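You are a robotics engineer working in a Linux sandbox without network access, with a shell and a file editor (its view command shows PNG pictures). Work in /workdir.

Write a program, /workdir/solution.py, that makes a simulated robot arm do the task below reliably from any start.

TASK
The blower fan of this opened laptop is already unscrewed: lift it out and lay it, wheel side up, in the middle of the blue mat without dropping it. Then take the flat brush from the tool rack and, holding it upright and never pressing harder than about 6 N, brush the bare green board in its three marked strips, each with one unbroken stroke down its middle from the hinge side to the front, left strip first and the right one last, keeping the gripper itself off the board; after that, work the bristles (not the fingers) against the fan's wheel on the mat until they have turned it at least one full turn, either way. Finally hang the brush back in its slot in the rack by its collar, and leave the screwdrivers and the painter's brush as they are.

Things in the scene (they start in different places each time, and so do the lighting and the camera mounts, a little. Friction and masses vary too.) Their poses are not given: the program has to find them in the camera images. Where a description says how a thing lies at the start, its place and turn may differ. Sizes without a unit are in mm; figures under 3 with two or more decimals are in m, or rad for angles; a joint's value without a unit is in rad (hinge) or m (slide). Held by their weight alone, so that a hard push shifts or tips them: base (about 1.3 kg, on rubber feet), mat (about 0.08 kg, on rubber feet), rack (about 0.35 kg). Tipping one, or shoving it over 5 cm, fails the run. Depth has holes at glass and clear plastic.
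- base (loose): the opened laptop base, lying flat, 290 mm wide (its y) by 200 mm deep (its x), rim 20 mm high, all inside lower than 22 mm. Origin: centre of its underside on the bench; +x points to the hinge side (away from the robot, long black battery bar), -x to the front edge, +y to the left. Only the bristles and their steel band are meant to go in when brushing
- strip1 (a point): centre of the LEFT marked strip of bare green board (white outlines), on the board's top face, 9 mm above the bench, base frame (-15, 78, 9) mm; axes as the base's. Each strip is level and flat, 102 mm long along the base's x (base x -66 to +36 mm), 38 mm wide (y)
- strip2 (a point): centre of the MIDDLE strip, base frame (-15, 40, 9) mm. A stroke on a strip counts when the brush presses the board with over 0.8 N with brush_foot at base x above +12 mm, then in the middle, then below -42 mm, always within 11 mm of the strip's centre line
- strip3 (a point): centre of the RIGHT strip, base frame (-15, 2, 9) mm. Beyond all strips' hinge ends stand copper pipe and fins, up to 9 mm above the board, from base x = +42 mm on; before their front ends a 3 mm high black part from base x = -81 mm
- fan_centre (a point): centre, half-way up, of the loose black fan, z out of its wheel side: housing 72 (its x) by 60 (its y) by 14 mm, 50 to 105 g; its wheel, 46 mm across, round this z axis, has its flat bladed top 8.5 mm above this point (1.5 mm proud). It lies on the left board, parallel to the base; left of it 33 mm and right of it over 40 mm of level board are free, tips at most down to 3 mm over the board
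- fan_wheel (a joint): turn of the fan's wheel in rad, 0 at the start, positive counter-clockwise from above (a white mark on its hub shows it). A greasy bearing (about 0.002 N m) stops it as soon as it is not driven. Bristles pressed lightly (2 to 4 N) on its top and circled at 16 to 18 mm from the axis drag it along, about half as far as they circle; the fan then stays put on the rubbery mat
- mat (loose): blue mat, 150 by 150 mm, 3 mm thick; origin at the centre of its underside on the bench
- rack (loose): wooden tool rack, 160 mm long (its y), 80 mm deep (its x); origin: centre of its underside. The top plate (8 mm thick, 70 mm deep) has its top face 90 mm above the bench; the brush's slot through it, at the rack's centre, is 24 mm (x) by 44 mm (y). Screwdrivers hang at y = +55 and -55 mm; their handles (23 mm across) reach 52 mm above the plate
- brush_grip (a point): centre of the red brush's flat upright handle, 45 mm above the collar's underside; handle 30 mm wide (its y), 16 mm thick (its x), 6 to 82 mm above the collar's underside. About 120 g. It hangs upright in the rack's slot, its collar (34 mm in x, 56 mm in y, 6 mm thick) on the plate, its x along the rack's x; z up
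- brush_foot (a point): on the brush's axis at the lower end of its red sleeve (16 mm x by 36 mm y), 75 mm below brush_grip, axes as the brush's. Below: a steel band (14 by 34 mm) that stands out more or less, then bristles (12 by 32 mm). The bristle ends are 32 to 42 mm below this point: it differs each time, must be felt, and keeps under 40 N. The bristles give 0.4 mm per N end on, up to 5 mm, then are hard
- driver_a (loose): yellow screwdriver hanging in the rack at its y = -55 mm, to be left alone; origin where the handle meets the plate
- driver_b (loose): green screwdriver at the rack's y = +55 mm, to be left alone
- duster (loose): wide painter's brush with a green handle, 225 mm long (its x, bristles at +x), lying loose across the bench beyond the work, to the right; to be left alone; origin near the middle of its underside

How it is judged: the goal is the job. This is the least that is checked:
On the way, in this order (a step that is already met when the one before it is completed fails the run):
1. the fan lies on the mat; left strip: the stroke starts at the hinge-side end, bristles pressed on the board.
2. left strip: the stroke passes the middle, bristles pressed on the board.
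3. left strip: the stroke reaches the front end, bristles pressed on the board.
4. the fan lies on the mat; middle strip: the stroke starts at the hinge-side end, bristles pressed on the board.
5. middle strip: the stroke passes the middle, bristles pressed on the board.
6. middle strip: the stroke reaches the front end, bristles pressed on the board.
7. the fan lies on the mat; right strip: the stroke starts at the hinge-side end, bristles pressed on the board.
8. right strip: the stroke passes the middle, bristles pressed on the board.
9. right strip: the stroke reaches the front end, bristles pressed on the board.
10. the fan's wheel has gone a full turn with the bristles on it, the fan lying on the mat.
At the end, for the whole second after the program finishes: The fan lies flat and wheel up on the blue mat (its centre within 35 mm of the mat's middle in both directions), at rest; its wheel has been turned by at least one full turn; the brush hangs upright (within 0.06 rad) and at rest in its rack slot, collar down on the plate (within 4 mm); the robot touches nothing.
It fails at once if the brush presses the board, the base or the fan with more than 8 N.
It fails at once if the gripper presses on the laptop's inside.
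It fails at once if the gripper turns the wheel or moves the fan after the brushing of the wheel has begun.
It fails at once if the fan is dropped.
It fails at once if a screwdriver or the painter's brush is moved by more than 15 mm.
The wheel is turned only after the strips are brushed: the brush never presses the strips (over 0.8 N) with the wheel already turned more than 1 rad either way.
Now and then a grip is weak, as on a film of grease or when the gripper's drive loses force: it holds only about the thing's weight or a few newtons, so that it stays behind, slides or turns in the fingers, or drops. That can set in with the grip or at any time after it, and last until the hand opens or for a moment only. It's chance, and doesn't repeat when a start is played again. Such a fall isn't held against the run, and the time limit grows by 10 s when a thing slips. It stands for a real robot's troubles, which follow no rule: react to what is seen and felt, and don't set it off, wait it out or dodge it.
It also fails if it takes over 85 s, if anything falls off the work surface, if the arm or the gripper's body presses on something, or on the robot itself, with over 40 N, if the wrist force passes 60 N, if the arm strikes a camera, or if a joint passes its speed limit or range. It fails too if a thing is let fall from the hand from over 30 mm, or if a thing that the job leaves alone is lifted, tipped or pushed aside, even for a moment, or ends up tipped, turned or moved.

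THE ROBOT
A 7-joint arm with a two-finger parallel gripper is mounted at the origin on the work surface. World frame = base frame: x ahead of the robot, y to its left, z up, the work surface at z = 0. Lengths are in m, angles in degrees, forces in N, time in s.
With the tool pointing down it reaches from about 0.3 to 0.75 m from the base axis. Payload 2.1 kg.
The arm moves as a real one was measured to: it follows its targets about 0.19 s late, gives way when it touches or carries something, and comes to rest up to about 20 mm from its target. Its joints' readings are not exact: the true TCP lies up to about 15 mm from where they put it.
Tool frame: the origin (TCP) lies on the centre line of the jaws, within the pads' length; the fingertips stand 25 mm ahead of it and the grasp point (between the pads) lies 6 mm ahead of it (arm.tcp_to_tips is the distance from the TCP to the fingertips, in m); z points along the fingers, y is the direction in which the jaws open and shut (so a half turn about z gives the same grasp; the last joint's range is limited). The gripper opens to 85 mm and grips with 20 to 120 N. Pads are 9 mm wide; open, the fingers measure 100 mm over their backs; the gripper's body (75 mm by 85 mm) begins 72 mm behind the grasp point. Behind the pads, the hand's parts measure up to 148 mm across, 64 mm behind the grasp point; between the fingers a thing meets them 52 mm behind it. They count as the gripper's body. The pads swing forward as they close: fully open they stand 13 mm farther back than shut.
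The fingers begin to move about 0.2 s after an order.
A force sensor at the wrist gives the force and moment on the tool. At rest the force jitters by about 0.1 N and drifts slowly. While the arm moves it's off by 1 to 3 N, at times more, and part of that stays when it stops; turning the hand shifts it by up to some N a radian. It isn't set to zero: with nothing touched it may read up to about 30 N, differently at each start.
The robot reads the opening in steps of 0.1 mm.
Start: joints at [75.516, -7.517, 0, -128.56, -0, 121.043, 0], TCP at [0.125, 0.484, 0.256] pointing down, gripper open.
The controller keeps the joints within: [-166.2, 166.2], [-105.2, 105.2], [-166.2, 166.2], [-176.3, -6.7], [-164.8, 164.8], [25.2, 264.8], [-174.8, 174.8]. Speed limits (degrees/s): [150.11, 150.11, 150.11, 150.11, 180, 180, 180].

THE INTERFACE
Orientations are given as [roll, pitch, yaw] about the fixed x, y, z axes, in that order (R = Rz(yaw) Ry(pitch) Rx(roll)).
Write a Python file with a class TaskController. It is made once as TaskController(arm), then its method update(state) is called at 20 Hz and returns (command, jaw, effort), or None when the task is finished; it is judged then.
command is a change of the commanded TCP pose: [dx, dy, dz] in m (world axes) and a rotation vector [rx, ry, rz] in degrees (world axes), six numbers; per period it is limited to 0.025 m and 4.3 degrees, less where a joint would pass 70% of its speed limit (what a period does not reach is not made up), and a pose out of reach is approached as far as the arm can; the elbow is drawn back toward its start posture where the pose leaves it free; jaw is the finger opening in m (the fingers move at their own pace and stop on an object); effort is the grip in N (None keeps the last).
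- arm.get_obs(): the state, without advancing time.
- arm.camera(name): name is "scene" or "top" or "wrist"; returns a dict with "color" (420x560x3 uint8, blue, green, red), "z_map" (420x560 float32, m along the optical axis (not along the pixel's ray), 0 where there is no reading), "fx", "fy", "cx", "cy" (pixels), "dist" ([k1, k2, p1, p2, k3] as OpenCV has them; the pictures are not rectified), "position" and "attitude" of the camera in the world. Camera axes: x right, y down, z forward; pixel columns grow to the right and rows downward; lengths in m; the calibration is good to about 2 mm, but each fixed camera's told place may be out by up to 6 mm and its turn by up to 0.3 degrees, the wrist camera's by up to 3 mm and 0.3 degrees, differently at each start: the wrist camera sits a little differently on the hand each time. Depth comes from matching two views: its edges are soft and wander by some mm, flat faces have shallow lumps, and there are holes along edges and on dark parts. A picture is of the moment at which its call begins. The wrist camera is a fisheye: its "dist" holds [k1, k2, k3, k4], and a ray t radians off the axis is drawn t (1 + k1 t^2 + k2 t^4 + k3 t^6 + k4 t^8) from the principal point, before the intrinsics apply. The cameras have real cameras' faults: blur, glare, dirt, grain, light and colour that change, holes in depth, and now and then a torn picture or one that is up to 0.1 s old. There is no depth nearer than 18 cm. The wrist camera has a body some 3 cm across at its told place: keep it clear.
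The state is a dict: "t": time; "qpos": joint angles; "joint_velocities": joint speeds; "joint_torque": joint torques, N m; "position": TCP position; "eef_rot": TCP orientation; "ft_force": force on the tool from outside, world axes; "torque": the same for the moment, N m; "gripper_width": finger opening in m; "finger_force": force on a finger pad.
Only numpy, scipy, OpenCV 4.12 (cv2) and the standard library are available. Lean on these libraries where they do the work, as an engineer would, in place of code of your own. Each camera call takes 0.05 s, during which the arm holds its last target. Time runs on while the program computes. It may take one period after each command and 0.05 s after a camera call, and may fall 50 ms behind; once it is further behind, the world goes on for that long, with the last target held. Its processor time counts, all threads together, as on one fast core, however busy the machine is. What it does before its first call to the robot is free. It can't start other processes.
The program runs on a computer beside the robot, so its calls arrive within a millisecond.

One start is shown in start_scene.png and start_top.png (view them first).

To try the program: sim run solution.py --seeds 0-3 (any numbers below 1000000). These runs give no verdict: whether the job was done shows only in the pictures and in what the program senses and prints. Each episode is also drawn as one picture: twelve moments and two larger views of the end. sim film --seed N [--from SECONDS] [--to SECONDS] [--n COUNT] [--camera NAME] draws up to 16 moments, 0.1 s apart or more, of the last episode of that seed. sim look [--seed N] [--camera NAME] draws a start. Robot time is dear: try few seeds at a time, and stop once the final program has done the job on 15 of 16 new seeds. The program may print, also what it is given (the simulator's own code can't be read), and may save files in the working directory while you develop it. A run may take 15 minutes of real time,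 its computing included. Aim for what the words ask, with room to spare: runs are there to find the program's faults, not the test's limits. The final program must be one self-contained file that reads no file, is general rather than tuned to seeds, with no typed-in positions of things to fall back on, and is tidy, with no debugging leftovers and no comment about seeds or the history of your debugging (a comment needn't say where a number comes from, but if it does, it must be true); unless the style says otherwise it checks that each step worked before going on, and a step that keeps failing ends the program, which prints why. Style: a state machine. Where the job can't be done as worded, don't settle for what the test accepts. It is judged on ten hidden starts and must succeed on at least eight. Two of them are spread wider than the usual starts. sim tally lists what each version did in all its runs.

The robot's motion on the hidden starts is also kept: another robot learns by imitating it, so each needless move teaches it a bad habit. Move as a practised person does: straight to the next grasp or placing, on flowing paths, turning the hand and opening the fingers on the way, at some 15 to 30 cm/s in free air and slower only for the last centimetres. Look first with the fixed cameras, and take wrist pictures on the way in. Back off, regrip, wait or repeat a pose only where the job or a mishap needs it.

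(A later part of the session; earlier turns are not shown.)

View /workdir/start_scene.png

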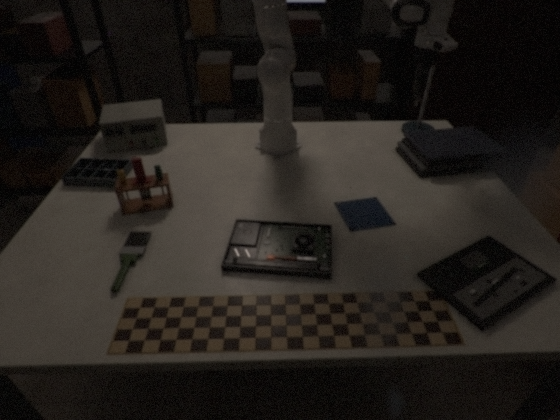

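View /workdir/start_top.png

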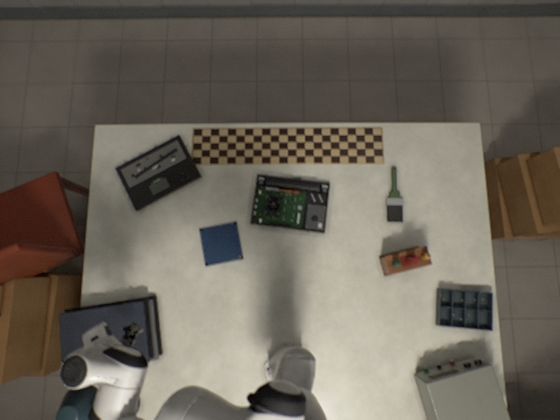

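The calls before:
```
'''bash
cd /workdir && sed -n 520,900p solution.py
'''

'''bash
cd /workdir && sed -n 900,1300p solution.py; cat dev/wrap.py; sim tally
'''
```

```text


def find_hold(picture, guess, spread):
    """The hold, from the outline and the depth of the collar's end that faces the camera, or None."""
    def to_world(points, hold):
        return picture.from_hand(in_hand(points, hold))

    swings = (0, -.15, .15, -.3, .3) if spread[SWING] > 0.01 else (0,)
    for swing, slide in itertools.product(swings, (0, .02)):
        hold, share = fit_brush(picture, COLLAR_END, to_world, guess + [0, 0, slide, swing, 0], spread, (8, 4))
        face = to_world(COLLAR_FACE, hold)
        measured = sample(picture.frame['z_map'], picture.pixels(face), cv2.INTER_NEAREST)
        if (measured > 0).mean() > 0.5:
            hold[SLIDE] += np.median((measured - picture.depths(face))[measured > 0])
            hold, share = fit_brush(picture, COLLAR_END, to_world, hold, spread * [1, 1, 1e-3, 1, 1], (6, 3))
        inside, outside = np.median(sample(picture.redness, picture.pixels(to_world(COLLAR_LIP, hold))), 1)
        possible = abs(hold[1]) < 2.5 * MM and -0.02 < hold[SLIDE] < 0.06 and abs(hold[SWING]) < 0.6
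        if possible and share > 0.45 and inside - outside > 0.08:
            return hold
    return None


def agreed(sightings, tolerance=2.5 * MM):
    """Median of the latest sightings that agree with another one, which sheds stale and torn pictures."""
    recent = np.array(sightings[-3:])
    if len(recent) < 2:
        return None
    partners = (np.linalg.norm(recent[:, None, :3] - recent[None, :, :3], axis=2) < tolerance).sum(1)
    return np.median(recent[partners > 1], 0) if partners.max() > 1 else None


class Wheel:
    """Keeps count of the wheel's turn from glimpses of its mark and from how far the brush has circled."""

    DRAG = 0.42  # the wheel's turn per turn of the brush, taken low; it only settles whole turns between glimpses

    def __init__(self):
        self.mark, self.turned, self.circled, self.circled_at_glimpse = None, 0., 0., 0.

    def glimpse(self, mark):
        if self.mark is not None:
            expected = self.DRAG * (self.circled - self.circled_at_glimpse)
            self.turned += expected + wrap(mark - self.mark - expected)
        self.mark, self.circled_at_glimpse = mark, self.circled

    def forecast(self, circled):
        """The turn to be expected once the brush has circled so far."""
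        ratio = self.turned / max(self.circled_at_glimpse, 1)
        return self.turned + 0.9 * ratio * (circled - self.circled_at_glimpse)


# ================================================================================================== servo

LINKS = [(0, .333, 0), (0, 0, -1), (0, .316, 1), (.0825, 0, 1), (-.0825, .384, -1), (0, 0, 1), (.088, 0, 1)]
FLANGE, TCP = 0.097, 0.2734
# The arm's own springs, dampers, friction and pull on the elbow, rounded from fits to logged motion.
JOINT_STIFFNESS = np.diag([27, 28, 38, 25, 29, 23, 8.])
JOINT_DAMPING = np.diag([3.3, 6.3, 3.3, 5.3, 2.5, 1.6, .5])
HAND_STIFFNESS = np.diag([395.] * 3 + [15.7] * 3)
HAND_DAMPING = np.diag([36.] * 3 + [2.2] * 3)
JOINT_FRICTION = np.array([.75, 1.18, .72, .95, .67, .84, .45])
ELBOW_RETURN = 0.64


def arm_model(joints):
    """The TCP's Jacobian and the joint-space inertia, damping and stiffness."""
    frame, origins, axes = np.eye(4), [], []
    for (a, d, twist), angle in zip(LINKS, joints):
        c, s, straight = np.cos(angle), np.sin(angle), 1 - abs(twist)
        frame = frame @ np.array([[c, -s, 0, a], [s * straight, c * straight, -twist, -d * twist],
                                  [s * twist, c * twist, straight, d * straight], [0, 0, 0, 1]])
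        origins.append(frame[:3, 3])
        axes.append(frame[:3, 2])
    origins, axes = np.array(origins), np.array(axes)

    def jacobian(point):
        return np.vstack([np.cross(axes, point - origins).T, axes.T])

    inertia = np.diag([.25, .35, .2, .2, .12, .08, .03])
    for count, mass, point in ((3, 4.6, origins[2]), (4, 1.7, (origins[3] + origins[4]) / 2), (5, 3.5, origins[4]),
                               (7, 1.8, origins[6] + 0.125 * axes[6])):
        lever = jacobian(point)[:3, :count]
        inertia[:count, :count] += mass * lever.T @ lever
    flange = jacobian(origins[6] + FLANGE * axes[6])
    return (jacobian(origins[6] + TCP * axes[6]), inertia, JOINT_DAMPING + flange.T @ HAND_DAMPING @ flange,
            JOINT_STIFFNESS + flange.T @ HAND_STIFFNESS @ flange)


def attitude(pose):
    return Rotation.from_rotvec([pose[3], pose[4], 0]) * Rotation.from_euler('xyz', [np.pi, 0, pose[5]])


def hand_pose(state, near_yaw):
    yaw = near_yaw + wrap(np.radians(state['eef_rot'][2]) - near_yaw)
    tilt = (euler(state['eef_rot']) * attitude([0, 0, 0, 0, 0, yaw]).inv()).as_rotvec()
    return np.r_[state['position'], tilt[:2], yaw + tilt[2]]


class Servo:
    """Moves the hand smoothly to a goal pose, or to the goal's x and y while pressing down with a set force.

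    A lead point runs straight to the goal; a moving average of its trail is the path, which rounds corners
    and eases starts and stops. The command is the path, plus the deflection that the arm's springs need in
    order to follow it, plus feedback.
    """

    SMOOTHING = np.convolve(np.ones(5), np.ones(4)) / 20
    LAG = 0.35  # from the lead point to the hand
    TURN_RATE = 1.0
    GAIN, INTEGRAL_GAIN, UNSTICK_GAIN, FORCE_GAIN = 0.35, 2.5, 1.5, 1.2
    OFFSET_LIMIT = np.repeat([0.02, 0.06], 3)
    BRISTLE_DRAG, BRISTLE_LEVER = 0.45, np.array([0, 0, -0.113])

    def __init__(self, state):
        self.time = state['t'] - DT
        self.pose = hand_pose(state, 0.)
        self.goal, self.lead, self.sent = self.pose.copy(), self.pose.copy(), self.pose.copy()
        self.speed = 0.1
        self.trail = np.tile(self.pose, (len(self.SMOOTHING), 1))
        self.path = np.tile(self.pose, (5, 1))  # newest first; the hand should now be between the last two
        self.offset, self.error = np.zeros(6), np.zeros(6)
        self.pressure, self.extra_push = None, 0.

    def lead_arrived(self):
        return np.abs(self.goal - self.lead).max() < 1e-6

    def pace(self, axes=3):
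        """The hand's present speed, or with axes=2 its sideways part."""
        return np.linalg.norm(self.path[4, :axes] - self.path[3, :axes]) / DT

    def press(self, force):
        """Stop at the present height, and from there press down with a force, or (None) just stay."""
        self.trail[:, 2] = self.path[:, 2] = self.lead[2] = self.goal[2] = self.pose[2]
        self.pressure, self.extra_push = force, 0.

    def advance(self):
        if self.pressure is not None:
            self.goal[2] = self.lead[2]
        gap = self.goal - self.lead
        periods = max(np.linalg.norm(gap[:3]) / self.speed, np.abs(gap[3:]).max() / self.TURN_RATE) / DT
        self.lead = self.lead + gap / max(periods, 1)
        self.trail = np.vstack([self.lead, self.trail[:-1]])
        self.path = np.vstack([self.SMOOTHING @ self.trail, self.path[:-1]])

    def pressing_wrench(self, force, velocity):
        self.extra_push += self.FORCE_GAIN * DT * (self.pressure - force - 3 * max(force - 5, 0))
        self.extra_push = np.clip(self.extra_push, -8, 4)
        drag = self.BRISTLE_DRAG * self.pressure * np.r_[velocity[:2], 0] / (np.hypot(*velocity[:2]) + 0.005)
        return np.r_[drag - [0, 0, self.pressure + self.extra_push], np.cross(self.BRISTLE_LEVER, drag)]

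    def command(self, state, force):
        for _ in range(np.clip(round((state['t'] - self.time) / DT), 1, 2)):
            self.advance()
        self.time, self.pose = state['t'], hand_pose(state, self.pose[5])
        path, joints = self.path, np.radians(state['qpos'])
        velocity = (path[0] - path[2]) / (2 * DT)
        acceleration = (path[0] - 2 * path[1] + path[2]) / DT ** 2
        error = 0.6 * path[3] + 0.4 * path[4] - self.pose
        coming_error, self.error = error + 2 * (error - self.error), error.copy()

        jacobian, inertia, damping, stiffness = arm_model(joints)
        inverse = np.linalg.pinv(jacobian)
        rates = inverse @ velocity - ELBOW_RETURN * joints[2] * (np.eye(7) - inverse @ jacobian)[:, 2]
        torque = 0.9 * inertia @ inverse @ acceleration + damping @ rates
        if self.pressure is not None:
            error[2] = coming_error[2] = 0
            torque += jacobian.T @ self.pressing_wrench(force, velocity)
        torque += 0.9 * JOINT_FRICTION * np.tanh((rates + self.UNSTICK_GAIN * inverse @ coming_error) / 0.008)
        self.offset += self.INTEGRAL_GAIN * DT * np.clip(error, -0.01, 0.01) / (1 + self.pace() / 0.1)
        self.offset = np.clip(self.offset, -self.OFFSET_LIMIT, self.OFFSET_LIMIT)
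        target = path[1] + jacobian @ np.linalg.solve(stiffness, torque) + self.GAIN * coming_error + self.offset

        # The robot drops whatever passes its limits per period, so stay within them.
        change = target - self.sent
        excess = max(np.linalg.norm(change[:3]) / 0.0245, np.linalg.norm(change[3:]) / 0.073,
                     np.abs(inverse @ change).max() / 0.085, 1)
        before, self.sent = self.sent, self.sent + change / excess
        return np.r_[(self.sent - before)[:3], (attitude(self.sent) * attitude(before).inv()).as_rotvec(degrees=True)]


# ================================================================================================== the job

FREE, NEAR, CLOSE, CREEP = 0.24, 0.10, 0.07, 0.013   # speeds
OPEN, FAN_OPENING, BRUSH_OPENING = 85 * MM, 76 * MM, 50 * MM
FAN_GRIP, BRUSH_GRIP, HARDEST_GRIP = 50, 80, 120
TIPS_ON_FAN = 20.5 * MM                              # TCP to fingertips with the jaws shut on the fan
FAN_BITE = 8 * MM                                    # how far the fingertips reach below the fan's top
BRUSH_LENGTHS = np.array([60, 74]) * MM              # collar to bristle ends: least and most, with a margin
BRISTLE_GIVE = 0.4 * MM                              # per N
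STROKE_START, STROKE_END = 41 * MM, -44 * MM         # from a strip's centre
STROKE_SPEED, STROKE_FORCE = 0.05, 3.4
CIRCLE_RADIUS, CIRCLE_TIME, CIRCLE_FORCE = 17.5 * MM, 2.2, 3.0
WHEEL_AIM, WHEEL_ENOUGH, MOST_CIRCLES = 1.15 * TURN, 1.07 * TURN, 6
NEAR_HAND, NEAR_BRUSH = 0.185, 0.225                 # wrist camera depths within which lie the hand and a held brush
ATTEMPTS = 4


class Failure(Exception):
    """A step that cannot be made to work."""


class Dropped(Exception):
    """The thing in the hand has left the fingers."""


class TaskController:
    """Each state is a generator that yields once per period and returns the next state, or None at the end."""

    def __init__(self, arm):
        cv2.setNumThreads(1)
        self.arm = arm
        self.state = self.servo = self.mount = None
        self.jaw, self.grip, self.least_grip = OPEN, FAN_GRIP, 0.
        self.load = None  # width of the thing in the hand
        self.forces, self.zero_force = [], 0.
        self.strips = self.fan = self.mat = self.slot = None
        self.lean, self.board_lean, self.mat_lean, self.rack_lean = np.zeros((4, 2))
        self.fan_tilt, self.fan_bite = np.zeros(2), FAN_BITE
        self.quarter_turn = None  # of the hand against the brush's axes, so that the jaws shut on its flat sides
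        self.hold, self.loose, self.brush_lengths = np.zeros(5), False, BRUSH_LENGTHS
        self.strips_done, self.wheel, self.wheel_done = 0, Wheel(), False
        self.setbacks = Counter()
        self.step = self.look_over_bench
        self.job = self.run()

    def update(self, state):
        self.state = state
        self.servo = self.servo or Servo(state)
        self.servo.pose = hand_pose(state, self.servo.pose[5])
        self.forces.append(state['ft_force'][2])
        if self.load and state['finger_force'] < self.least_grip:
            self.loose, self.grip = True, HARDEST_GRIP
        try:
            if self.load and not self.holds(self.load):
                self.job.throw(Dropped())
            else:
                next(self.job)
        except StopIteration:
            return None
        return self.servo.command(self.arm.get_obs(), self.force()), self.jaw, self.grip

    def run(self):
        try:
            while self.step is not None:
                try:
                    self.step = yield from self.step()
                except Dropped:
                    self.step = self.after_drop()
        except Failure as failure:
            self.report(f'stopped in {self.step.__name__}: {failure}')

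    def report(self, text):
        print(f'{self.state["t"]:5.1f} s  {text}')

    def retry(self, step, reason):
        self.setbacks[reason] += 1
        if self.setbacks[reason] >= ATTEMPTS:
            raise Failure(f'{reason} ({ATTEMPTS} times)')
        self.report(f'{reason}; going on with {step.__name__}')
        return step

    def after_drop(self):
        load, self.load = self.load, None
        self.servo.press(None)
        if load == FAN_WIDTH:
            return self.retry(self.look_for_fan, 'the fan slipped from the fingers')
        if apart(self.servo.pose, self.slot) > 0.02:
            raise Failure('the brush has fallen away from the rack, where it cannot be gripped upright')
        self.jaw = BRUSH_OPENING
        return self.retry(self.check_brush if self.wheel_done else self.reach_brush, 'the brush stayed in the rack')

    def next_brushing(self):
        if self.strips_done < len(STRIP_OFFSETS):
            return self.brush_strip
        return self.hang_brush if self.wheel_done else self.turn_wheel

    # ---------------------------------------------------------------------------------------------- senses

    def force(self, periods=1):
        """Upward force on the tool, averaged over the last periods."""
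        return np.mean(self.forces[-periods:]) - self.zero_force

    def holds(self, width):
        return abs(self.state['gripper_width'] - width) < 7 * MM

    def look(self):
        near = NEAR_BRUSH if self.load == HANDLE_WIDTH else NEAR_HAND
        return WristPicture(self.arm.camera('wrist'), self.mount, near)

    def learn_hold(self):
        """Measure how a freshly gripped brush sits in the hand; False if it is not where it should be."""
        self.hold = np.zeros(5)
        for _ in range(3):
            hold = find_hold(self.look(), self.hold, NEW_HOLD)
            if hold is not None:
                self.hold = hold
                return abs(hold[SLIDE]) < 5 * MM
        return False

    def watch_hold(self, picture):
        """If this picture and a second one show that the brush has moved, note where to and that it is loose."""
        def moved(hold):
            change = np.zeros(5) if hold is None else np.abs(hold - self.hold)
            return change[SLIDE] > 2.5 * MM or change[SWING] > 0.04

        if moved(find_hold(picture, self.hold, SLIPPING_HOLD)):
            hold = find_hold(self.look(), self.hold, SLIPPING_HOLD)
            if moved(hold):
                self.hold, self.loose = hold, True

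    # ---------------------------------------------------------------------------------------------- poses

    def upright(self, position, yaw):
        return np.r_[position, self.lean, yaw]

    def brush_at(self, collar, yaw):
        """Hand pose that holds the brush upright with the underside of its collar at a point."""
        axes = turn(yaw) @ np.diag([1, -1, -1])
        tilt = -self.hold[SWING] * axes[:, 1]
        reach = Rotation.from_rotvec(tilt).apply(axes @ in_hand(np.zeros(3), self.hold))
        return np.r_[collar - reach, self.lean + tilt[:2], yaw]

    def bristles_at(self, spot, height, yaw):
        """Hand pose with the bristle ends at least a height above a spot."""
        return self.brush_at(spot + [0, 0, self.brush_lengths[1] + height], yaw)

    def over_rack(self):
        """Lowest safe height of the TCP above the rack and its tools."""
        if self.load == HANDLE_WIDTH:
            return self.bristles_at(self.slot[:3], DRIVER_HEIGHT + 0.02, 0)[2]
        return self.slot[2] + HANDLE_HEIGHT + self.arm.tcp_to_tips + 0.025

    # ---------------------------------------------------------------------------------------------- moves

    def aim(self, pose, speed=FREE):
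        self.servo.goal, self.servo.speed = np.array(pose), speed

    def move(self, pose, speed=FREE):
        """Head for a pose; the next move follows on without a stop."""
        self.aim(pose, speed)
        while not self.servo.lead_arrived():
            yield

    def rise_to(self, height, speed=NEAR):
        yield from self.move(raised(self.servo.lead, max(height - self.servo.lead[2], 0)), speed)

    def travel(self, pose):
        """Go straight to a pose, but over the rack and its tools if they are in the way."""
        line = np.linspace(self.servo.lead, pose, 41)
        local = np.abs((line[:, :3] - self.slot[:3]) @ turn(self.slot[3]))
        close = np.flatnonzero(np.hypot(local[:, 0], np.maximum(local[:, 1] - 0.06, 0)) < 0.1)
        shortfall = np.maximum(self.over_rack() - line[:, 2], 0)
        if (shortfall[close] > 2 * MM).any():
            for index in close[[0, -1]]:
                yield from self.move(raised(line[index], shortfall[index]))
        yield from self.move(pose)

    def wait(self, seconds):
        for _ in range(round(seconds / DT)):
            yield

    def wait_for(self, condition, seconds):
        for _ in self.wait(seconds):
            if condition():
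                return True
            yield
        return False

    def settle(self, tolerance):
        yield from self.wait_for(lambda: np.linalg.norm((self.servo.goal - self.servo.pose)[:3]) < tolerance, 1.5)

    def grasp(self, width, grip):
        """Shut the jaws, the last millimetres slowly, as the pads swing forward and would press the thing down."""
        self.grip, self.least_grip = grip, 0.4 * grip
        for gap in (3, 3, 1.5, 0, -1.5, -3, -4.5):
            self.jaw = width + gap * MM
            yield
        self.jaw = 0.
        yield from self.wait_for(lambda: self.state['finger_force'] > 0.6 * grip, 0.5)
        self.load, self.loose = width if self.holds(width) else None, False
        return self.load is not None
```

```text
        return self.load is not None

    def release(self, width, opening):
        self.load, self.jaw = None, opening
        yield from self.wait_for(lambda: self.state['gripper_width'] > width + 4 * MM, 1.)

    def home_in(self, find, place, hover, speed, patience):
        """Sink toward hover(place) while taking pictures of a thing; its place once they agree, or None.

        A picture may be stale, so only those count that are taken while the hand hardly moves sideways.
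        """
        sightings = []
        self.aim(hover(place), speed)
        yield from self.wait_for(lambda: self.servo.pace(2) < 0.12, 0.6)
        for _ in range(patience):
            steady = self.servo.pace(2) < 0.04
            picture = self.look()
            self.lean = picture.lean
            yield
            sighting = find(picture, place)
            if sighting is not None and steady:
                sightings.append(sighting)
            found = agreed(sightings)
            place = next(best for best in (found, sighting, place) if best is not None)
            self.aim(hover(place), speed)
            if found is not None and self.servo.lead[2] < self.servo.goal[2] + 0.15 * speed:
                return found
            yield from self.wait(0.1)
        return None

    def feel_down(self, pose, slack, threshold, speed=CLOSE):
        """Sink to just above a pose, then creep on until something is touched; False if nothing is within slack.

        The force reading is rough while the arm is quick, so it takes more to be believed then. A loose thing
        may hang lower than thought, so with it the arm creeps all the way.
        """
        servo, lowest = self.servo, pose[2] - slack
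        self.zero_force = np.median(self.forces[-20:])
        self.aim(raised(pose, 4 * MM), speed)
        while servo.path[-1, 2] > lowest + 0.1 * MM:
            if servo.lead_arrived():
                self.aim(raised(pose, -slack), CREEP)
            elif self.loose:
                servo.speed = min(servo.speed, 2 * CREEP)
            quick = servo.pace() > 3 * CREEP
            if self.force(4) < (1.5 if quick else 0.4):
                self.zero_force = np.median(self.forces[-20:-3])
            margin = 2.5 if quick else 0.6 if servo.pose[2] > pose[2] + 2 * MM else 0
            if min(self.force(2), self.force()) > threshold + margin and servo.pace(2) < 0.04:
                servo.press(None)
                return True
            yield
        return False

    def touch_down(self, spot, yaw, force):
        """Set the bristles on a spot, which tells how long they are, and start pressing; False if that fails."""
        for _ in range(2):
            expected = self.bristles_at(spot, 0, yaw)
            if not (yield from self.feel_down(expected, np.ptp(self.brush_lengths) + 8 * MM, 1.2)):
                break
            self.servo.press(2.4)
            if (yield from self.wait_for(lambda: self.force(3) > 1.5, 0.7)):
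                surplus = self.servo.pose[2] - expected[2] + BRISTLE_GIVE * self.force(3)
                if abs(surplus) > 3 * MM:
                    self.watch_hold(self.look())
                if not self.loose:
                    length = np.clip(self.brush_lengths[1] + surplus, *BRUSH_LENGTHS)
                    self.brush_lengths = length + np.array([-1, 1]) * MM
                self.servo.pressure = force
                return True
            self.servo.press(None)
            self.watch_hold(self.look())
        return False

    def lift_off(self, height):
        self.servo.press(None)
        self.forces = [self.zero_force] * 8
        yield from self.rise_to(self.servo.pose[2] + height)

    def pressing(self):
        """Counts the periods of a stroke; looks at the brush when the hand sinks, and ends if it comes loose."""
        level = self.servo.pose[2]
        while not self.loose:
            yield
            if self.servo.pose[2] < level - 4 * MM:
                level = self.servo.pose[2]
                self.watch_hold(self.look())

    # ---------------------------------------------------------------------------------------------- states

    def look_over_bench(self):
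        frame = self.arm.camera('wrist')
        self.mount = Mount(frame, self.state)
        self.mount.refine(WristPicture(frame, self.mount, NEAR_HAND))
        frames = [self.arm.camera('top') for _ in range(3)]
        merged = {key: np.median([frame[key] for frame in frames], 0).astype(np.float32) for key in ('color', 'z_map')}
        found = survey(Picture({**frames[0], **merged}))
        yield
        for name, (_, score) in found.items():
            if score < 0.4:
                return self.retry(self.look_over_bench, f'the top camera cannot find the {name}')
        base, self.mat, self.slot = (found[name][0] for name in ('base', 'mat', 'rack'))
        self.strips = np.r_[on(base, *STRIPS_CENTRE), base[3]]
        self.quarter_turn = np.copysign(np.pi / 2, self.slot[1])
        return self.reach_fan

    def reach_fan(self):
        def left_board(strips):
            return np.r_[on(strips, 0, STRIP_OFFSETS[0] / 2, FAN_HEIGHT), strips[3]]

        def find(picture, _):
            strips = find_strips(picture, self.strips, 0.03)
            fan = None if strips is None else find_fan(picture, left_board(strips), 0.025)
            self.mount.refine(picture)
            return None if fan is None else np.r_[fan, strips]

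        guess = left_board(self.strips)
        yield from self.travel(self.upright(on(guess, z=0.17), guess[3]))
        found = yield from self.home_in(find, guess, lambda fan: self.upright(on(fan, z=0.055), fan[3]), NEAR, 12)
        if found is None:
            return self.retry(self.reach_fan, 'the wrist camera cannot make out the board and the fan')
        self.strips, self.board_lean = found[4:], self.lean
        self.fan = np.r_[found[:2], self.strips[2] + FAN_HEIGHT, found[3]]
        self.mat[2] = self.strips[2] - BOARD_TOP + MAT_TOP
        return self.take_fan

    def take_fan(self):
        yaw = self.servo.goal[5] + wrap(self.fan[3] - self.servo.goal[5], np.pi)
        reach = Rotation.from_rotvec([*self.fan_tilt, 0]).apply([0, 0, TIPS_ON_FAN - self.fan_bite])
        pose = np.r_[self.fan[:3] + reach, self.lean + self.fan_tilt, yaw]
        self.jaw = FAN_OPENING
        yield from self.move(raised(pose, 0.012), NEAR)
        yield from self.move(pose, 0.04)
        yield from self.settle(2.5 * MM)
        if not (yield from self.grasp(FAN_WIDTH, FAN_GRIP)):
            return self.retry(self.look_for_fan, 'the jaws miss the fan')
        yield from self.rise_to(max(pose[2] + 0.02, self.mat[2] + 0.07), 0.12)
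        if self.loose:
            yield from self.move(pose, NEAR)
            yield from self.wait(Servo.LAG + 0.1)
            yield from self.release(FAN_WIDTH, OPEN)
            return self.retry(self.look_for_fan, 'no firm grip on the fan')
        return self.lay_fan

    def lay_fan(self):
        def above(mat, height):
            return self.upright(on(mat, z=FAN_HEIGHT + TIPS_ON_FAN - self.fan_bite + height), yaw)

        # The fan is laid within a quarter turn of the base's axes, as far as the hand holds it turned.
        yaw = np.clip(self.servo.goal[5], self.strips[3] - np.pi / 2, self.strips[3] + np.pi / 2)
        fan_yaw = self.fan[3] + yaw - self.servo.goal[5]
        yield from self.travel(above(self.mat, 0.06))
        mat = yield from self.home_in(find_mat, self.mat, lambda mat: above(mat, 0.02), CLOSE, 10)
        if mat is None:
            return self.retry(self.lay_fan, 'the wrist camera cannot make out the mat')
        self.mat, self.mat_lean = mat, self.lean
        yield from self.feel_down(above(mat, 0.001), 0.009, 1.5)
        yield from self.release(FAN_WIDTH, OPEN)
        self.fan = np.r_[on(mat, z=FAN_HEIGHT), fan_yaw]
        return self.check_fan

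    def check_fan(self):
        self.aim(raised(self.servo.lead, 0.12), 0.15)
        yield from self.wait_for(lambda: self.servo.pose[2] > self.fan[2] + 0.045, 2.)
        for _ in range(4):
            fan = find_fan(self.look(), self.fan, 0.025)
            if fan is not None and apart(fan, self.mat) < 0.02:
                self.fan = np.r_[fan[:2], self.fan[2], fan[3]]
                self.report(f'the fan lies wheel up, {apart(fan, self.mat) / MM:.0f} mm from the middle of the mat')
                return self.reach_brush
            yield
        return self.retry(self.look_for_fan, 'the fan is not seen in the middle of the mat')

    def look_for_fan(self):
        def above(fan, height):
            return self.upright(on(fan, z=height), yaw + wrap(fan[3] - yaw, np.pi))

        def find(picture, guess):
            fan = find_fan(picture, guess)
            footing = None if fan is None else find_fan_footing(picture, fan)
            return None if footing is None else np.r_[fan, footing[0], footing[1]]

        self.jaw, bench, yaw = OPEN, self.mat[2] - MAT_TOP, self.servo.pose[5]
        around = self.servo.pose[:3].copy()
        yield from self.move(self.upright(np.r_[around[:2] + 0.02 * turn(yaw)[:2, 0], bench + 0.16], yaw), 0.16)
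        yield from self.settle(0.01)
        fan = find_fallen_fan(self.look(), around, bench)
        if fan is None:
            return self.retry(self.look_for_fan, 'the fan is not seen lying wheel up')
        yield from self.travel(above(fan, 0.12))
        found = yield from self.home_in(find, fan, lambda fan: above(fan, 0.06), CLOSE, 10)
        if found is None:
            return self.retry(self.look_for_fan, 'the fan is not seen lying wheel up')
        self.fan, tilt, room = found[:4], found[4:6], found[6]
        self.fan_tilt, self.fan_bite = tilt * (np.linalg.norm(tilt) > 0.04), min(FAN_BITE, room - 3.5 * MM)
        if apart(self.fan, self.mat) < 0.015 and not self.fan_tilt.any():
            self.mat_lean = self.lean
            return self.check_fan
        if self.fan_bite < 3 * MM:
            raise Failure('there is no room for the fingers beside the fan')
        return self.take_fan

    def reach_brush(self):
        def above(brush, height):
            return self.upright(on(brush, z=height), brush[3] + self.quarter_turn)

        def find(picture, _):
            slot = find_slot(picture, self.slot)
            brush = None if slot is None else find_hanging_brush(picture, slot)
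            return None if brush is None else np.r_[brush, slot]

        self.jaw = BRUSH_OPENING
        if apart(self.servo.pose, self.slot) > 0.03:
            yield from self.travel(above(self.slot, 0.19))
        else:
            yield from self.rise_to(self.slot[2] + 0.13, 0.16)
        found = yield from self.home_in(find, self.slot, lambda brush: above(brush, 0.11), NEAR, 12)
        if found is None:
            return self.retry(self.reach_brush, 'the wrist camera cannot make out the brush in the rack')
        self.slot, self.rack_lean = found[4:], self.lean
        yield from self.move(above(found, COLLAR_REACH + 0.012), 0.12)
        self.jaw = HANDLE_WIDTH + 12 * MM
        yield from self.move(above(found, COLLAR_REACH), 0.05)
        return self.take_brush

    def take_brush(self):
        yield from self.settle(4 * MM)
        if not (yield from self.grasp(HANDLE_WIDTH, BRUSH_GRIP)):
            return self.retry(self.reach_brush, 'the jaws miss the brush')
        self.hold, start = np.zeros(5), self.servo.pose[2]
        yield from self.rise_to(start + 0.02, 0.08)
        self.aim(raised(self.servo.lead, self.over_rack() - self.servo.lead[2]), 0.16)
        yield from self.wait_for(lambda: self.loose or self.servo.pose[2] > start + 0.012, 1.5)
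        if not self.learn_hold():
            self.loose = True
        while not (self.loose or self.servo.lead_arrived()):
            yield
        if not self.loose:
            self.watch_hold(self.look())
        if self.loose:
            return self.retry(self.seat_brush, 'the brush slips as it is drawn out')
        return self.next_brushing()

    def brush_strip(self):
        def above_start(strips, height):
            return self.bristles_at(on(strips, STROKE_START, across), height, yaw)

        def find(picture, guess):
            self.watch_hold(picture)
            return find_strips(picture, guess, 0.01)

        across, yaw = STRIP_OFFSETS[self.strips_done], self.strips[3] + self.quarter_turn
        if self.servo.lead[2] > above_start(self.strips, 0.05)[2]:
            self.lean = self.board_lean
            yield from self.travel(above_start(self.strips, 0.065))
            strips = yield from self.home_in(find, self.strips, lambda strips: above_start(strips, 0.015), CLOSE, 6)
            self.strips, self.board_lean = self.strips if strips is None else strips, self.lean
        else:
            yield from self.move(above_start(self.strips, 0.02), 0.18)
            self.watch_hold(self.look())
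        if not (yield from self.touch_down(on(self.strips, STROKE_START, across), yaw, STROKE_FORCE)):
            yield from self.lift_off(0.02)
            return self.retry(self.brush_strip, 'the bristles do not bear on the board')
        end, felt = self.brush_at(on(self.strips, STROKE_END, across), yaw), []
        for _ in self.pressing():
            self.aim(end, STROKE_SPEED)
            yield
            if self.servo.pace(2) > 0.01:
                felt.append(self.force(5))
            if apart(self.servo.path[0], end) < 2 * MM:
                self.watch_hold(self.look())
                break
        if self.loose:
            return self.retry(self.regrip_brush, 'the brush is loose in the fingers')
        yield from self.lift_off(0.018)
        self.report(f'strip {self.strips_done + 1} brushed with {min(felt):.1f} to {max(felt):.1f} N')
        if min(felt) < 0.9:
            return self.retry(self.brush_strip, 'the stroke was broken')
        self.strips_done += 1
        return self.next_brushing()

    def turn_wheel(self):
        """Circles start and end with the brush beyond the hub, where it hides least of it from the camera."""
        def rim(fan, angle):
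            return on(fan, z=WHEEL_PROUD) + turn(yaw + angle)[:, 0] * CIRCLE_RADIUS

        def above(fan, height):
            return self.bristles_at(rim(fan, 0), height, yaw)

        def find(picture, guess):
            self.watch_hold(picture)
            fan = find_fan(picture, guess)
            mark = None if fan is None else find_mark(picture, fan)
            if mark is not None:
                wheel.glimpse(mark)
            return fan

        wheel, bearing = self.wheel, np.arctan2(self.fan[1], self.fan[0])
        yaw = np.clip(self.strips[3] + self.quarter_turn, bearing - 2.5, bearing + 2.5)
        yield from self.rise_to(above(self.fan, 0.03)[2], 0.15)
        self.lean = self.mat_lean
        yield from self.travel(above(self.fan, 0.06))
        fan = yield from self.home_in(find, self.fan, lambda fan: above(fan, 0.015), CLOSE, 6)
        self.fan = self.fan if fan is None else fan
        self.brush_lengths = self.brush_lengths + np.array([-1.5, 1.5]) * MM
        if not (yield from self.touch_down(rim(self.fan, 0), yaw, CIRCLE_FORCE)):
            yield from self.lift_off(0.02)
            return self.retry(self.turn_wheel, 'the bristles do not bear on the wheel')

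        start, before, circles, felt = self.state['t'], wheel.circled, MOST_CIRCLES, []
        glimpses = [whole + part for whole in range(MOST_CIRCLES) for part in (0.75, 1)] + [np.inf]
        for _ in self.pressing():
            led = (self.state['t'] - start) / CIRCLE_TIME
            done = np.clip(led - Servo.LAG / CIRCLE_TIME, 0, circles)
            wheel.circled = before + done * TURN
            if led > circles + 0.2 / CIRCLE_TIME:
                wheel.circled = before + circles * TURN
                break
            if done > glimpses[0]:
                glimpses.pop(0)
                find(self.look(), self.fan)
            if wheel.forecast(before + np.ceil(led) * TURN) > WHEEL_AIM:
                circles = min(circles, max(np.ceil(led), 1))
            self.aim(self.brush_at(rim(self.fan, min(led, circles) * TURN), yaw))
            felt.append(self.force(5))
            yield
        if self.loose:
            return self.retry(self.regrip_brush, 'the brush is loose in the fingers')

        level = self.servo.pose[2]
        yield from self.lift_off(0.02)
        self.aim(above(self.fan, 0.1), 0.14)
        yield from self.wait_for(lambda: self.servo.pose[2] > level + 0.028, 1.5)
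        for _ in range(3):
            find(self.look(), self.fan)
            if wheel.circled_at_glimpse == wheel.circled:
                break
            yield
        self.report(f'the wheel has made {wheel.turned / TURN:.2f} turns, pressed with up to {max(felt):.1f} N')
        if wheel.turned < WHEEL_ENOUGH:
            return self.retry(self.turn_wheel, 'the wheel was not seen to make a full turn')
        self.wheel_done = True
        return self.hang_brush

    def regrip_brush(self):
        """With the bristles bearing the brush, stand it upright, let go of it for a moment and grip it anew."""
        yield from self.move(self.servo.lead)
        yield from self.wait(Servo.LAG + 0.1)
        picture, yaw, length = self.look(), self.servo.goal[5], self.brush_lengths.mean()
        self.watch_hold(picture)
        ends = picture.from_hand(in_hand(np.array([0, 0, -length]), self.hold))
        yield from self.move(self.brush_at(ends, yaw), 0.03)
        yield from self.wait_for(lambda: apart(self.servo.pose, self.servo.goal) < 2 * MM, 1.5)
        self.servo.press(None)
        for _ in range(3):
            yield from self.release(HANDLE_WIDTH, HANDLE_WIDTH + 16 * MM)
            yield from self.move(self.upright(ends + [0, 0, length + COLLAR_REACH], yaw), 0.04)
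            yield from self.wait(0.2)
            yield from self.settle(2 * MM)
            gripped = yield from self.grasp(HANDLE_WIDTH, BRUSH_GRIP)
            if gripped and not (yield from self.wait_for(lambda: self.loose, 0.3)):
                break
        if self.load is None:
            raise Failure('no grip on the standing brush')
        self.learn_hold()
        if self.loose:
            self.report('the grip stays weak; going on for as long as the brush keeps its place')
            self.least_grip, self.loose = 0., False
        self.brush_lengths = self.brush_lengths + np.array([-2, 2]) * MM
        yield from self.lift_off(0.02)
        return self.next_brushing()

    def hang_brush(self):
        def above(slot, height):
            return self.bristles_at(slot[:3], height, slot[3] + self.quarter_turn)

        def find(picture, guess):
            self.watch_hold(picture)
            return find_slot(picture, guess)

        self.lean = self.rack_lean
        for _ in self.travel(above(self.slot, DRIVER_HEIGHT + 0.02)):
            if apart(self.servo.lead, self.slot) < 0.2:
                break
            yield
        self.watch_hold(self.look())
        yield from self.travel(above(self.slot, DRIVER_HEIGHT + 0.02))
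        slot = yield from self.home_in(find, self.slot, lambda slot: above(slot, 0.012), 0.08, 6)
        self.slot = self.slot if slot is None else slot
        return self.seat_brush

    def seat_brush(self):
        rest = self.brush_at(self.slot[:3], self.slot[3] + self.quarter_turn)
        yield from self.feel_down(raised(rest, 0.002), 0.01, 1.5, 0.06)
        if self.servo.pose[2] > rest[2] + 6 * MM:
            self.watch_hold(self.look())
            rest = self.brush_at(self.slot[:3], rest[5])
        if self.servo.pose[2] > rest[2] + 6 * MM:
            yield from self.rise_to(self.over_rack())
            return self.retry(self.hang_brush, 'the brush catches on the slot')
        yield from self.release(HANDLE_WIDTH, BRUSH_OPENING)
import pickle,time,os
exec(open('/workdir/solution.py').read())
np.set_printoptions(precision=4,suppress=True,linewidth=200)
_C=TaskController; CUR=[]; SHOW=()
def note(*a):
    c=CUR[-1]; c.notes.append((c.state['t'],a))
    if a[0] in SHOW or (a[1] is None and a[0]!='find_mark'): print('   %.2f'%c.state['t'],*a)
def _w(n):
    f=globals()[n]
    def g(*a):
        r=f(*a); note(n,r); return r
    globals()[n]=g
for _n in 'survey find_mount_error find_strips find_fan find_fallen_fan find_fan_footing find_mark find_mat find_slot find_hanging_brush find_hold'.split(): _w(_n)
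class Arm:
    def __init__(s,a,c): s.a=a; s.c=c; s.get_obs=a.get_obs; s.tcp_to_tips=a.tcp_to_tips
    def camera(s,n):
        st=s.a.get_obs(); f=s.a.camera(n); s.c.pics.append((n,st,f,getattr(s.c.step,'__name__',''))); return f
class TaskController(_C):
    def __init__(s,arm):
        s.pics=[]; s.notes=[]; CUR.append(s); _C.__init__(s,Arm(arm,s)); s.fn=None
    def meddle(s,r): return r
    def update(s,st):
        if s.fn is None:
            s.fn='/workdir/data/r_%d.pkl'%(time.time()*1000%1e9); print(s.fn); s.f=open(s.fn,'wb')
        r=_C.update(s,st); name=getattr(s.step,'__name__','end'); sv=s.servo
        pickle.dump(('log',dict(st,step=name,err=sv.error,sent=sv.sent.copy(),pose=sv.pose.copy(),zero=s.zero_force,press=sv.pressure,jaw=s.jaw)),s.f)
        for p in s.pics:
            if s.f.tell()<62e6: pickle.dump(('pic',(p[0],p[1],dict(p[2],z_map=(p[2]['z_map']*2e4).astype(np.uint16)),p[3],s.mount.error.copy())),s.f)
        for p in s.notes: pickle.dump(('note',p),s.f)
        s.pics.clear(); s.notes.clear(); s.f.flush()
        return r and s.meddle(r)
version 1, dev/cap.py: 8 runs, on seeds 0-7; peak wrist force 0 N, highest fall 0 mm, largest shift of a thing to be left alone 0 mm
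version 2, dev/exp1.py: 2 runs, on seeds 0-1; peak wrist force 4 N, highest fall 0 mm, largest shift of a thing to be left alone 0 mm
version 3, dev/wrap.py: 1 runs, on seeds 0; peak wrist force 11 N, highest fall 0 mm, largest shift of a thing to be left alone 0 mm
version 4, dev/touch.py: 5 runs, on seeds 1-5; peak wrist force 60 N, highest fall 0 mm, largest shift of a thing to be left alone 0 mm
version 5, dev/wrap.py: 2 runs, on seeds 1-2; peak wrist force 0 N, highest fall 0 mm, largest shift of a thing to be left alone 0 mm
version 6, dev/wrap.py: 2 runs, on seeds 1-2; peak wrist force 5 N, highest fall 0 mm, largest shift of a thing to be left alone 0 mm
version 7, dev/wrap.py: 8 runs, on seeds 3-10; peak wrist force 8 N, highest fall 3 mm, largest shift of a thing to be left alone 0 mm
version 8, dev/wrap.py: 1 runs, on seeds 3; peak wrist force 6 N, highest fall 0 mm, largest shift of a thing to be left alone 0 mm
version 9, dev/mis_a.py: 2 runs, on seeds 5-6; peak wrist force 5 N, highest fall 20 mm, largest shift of a thing to be left alone 0 mm
version 10, dev/mis_a.py: 2 runs, on seeds 5-6; peak wrist force 8 N, highest fall 25 mm, largest shift of a thing to be left alone 0 mm
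version 11, dev/mis_b.py: 2 runs, on seeds 7-8; peak wrist force 12 N, highest fall 39 mm, largest shift of a thing to be left alone 5 mm
version 12, dev/surv.py: 24 runs, on seeds 100-123; peak wrist force 0 N, highest fall 0 mm, largest shift of a thing to be left alone 0 mm
The program as it stands hasn't run.
```

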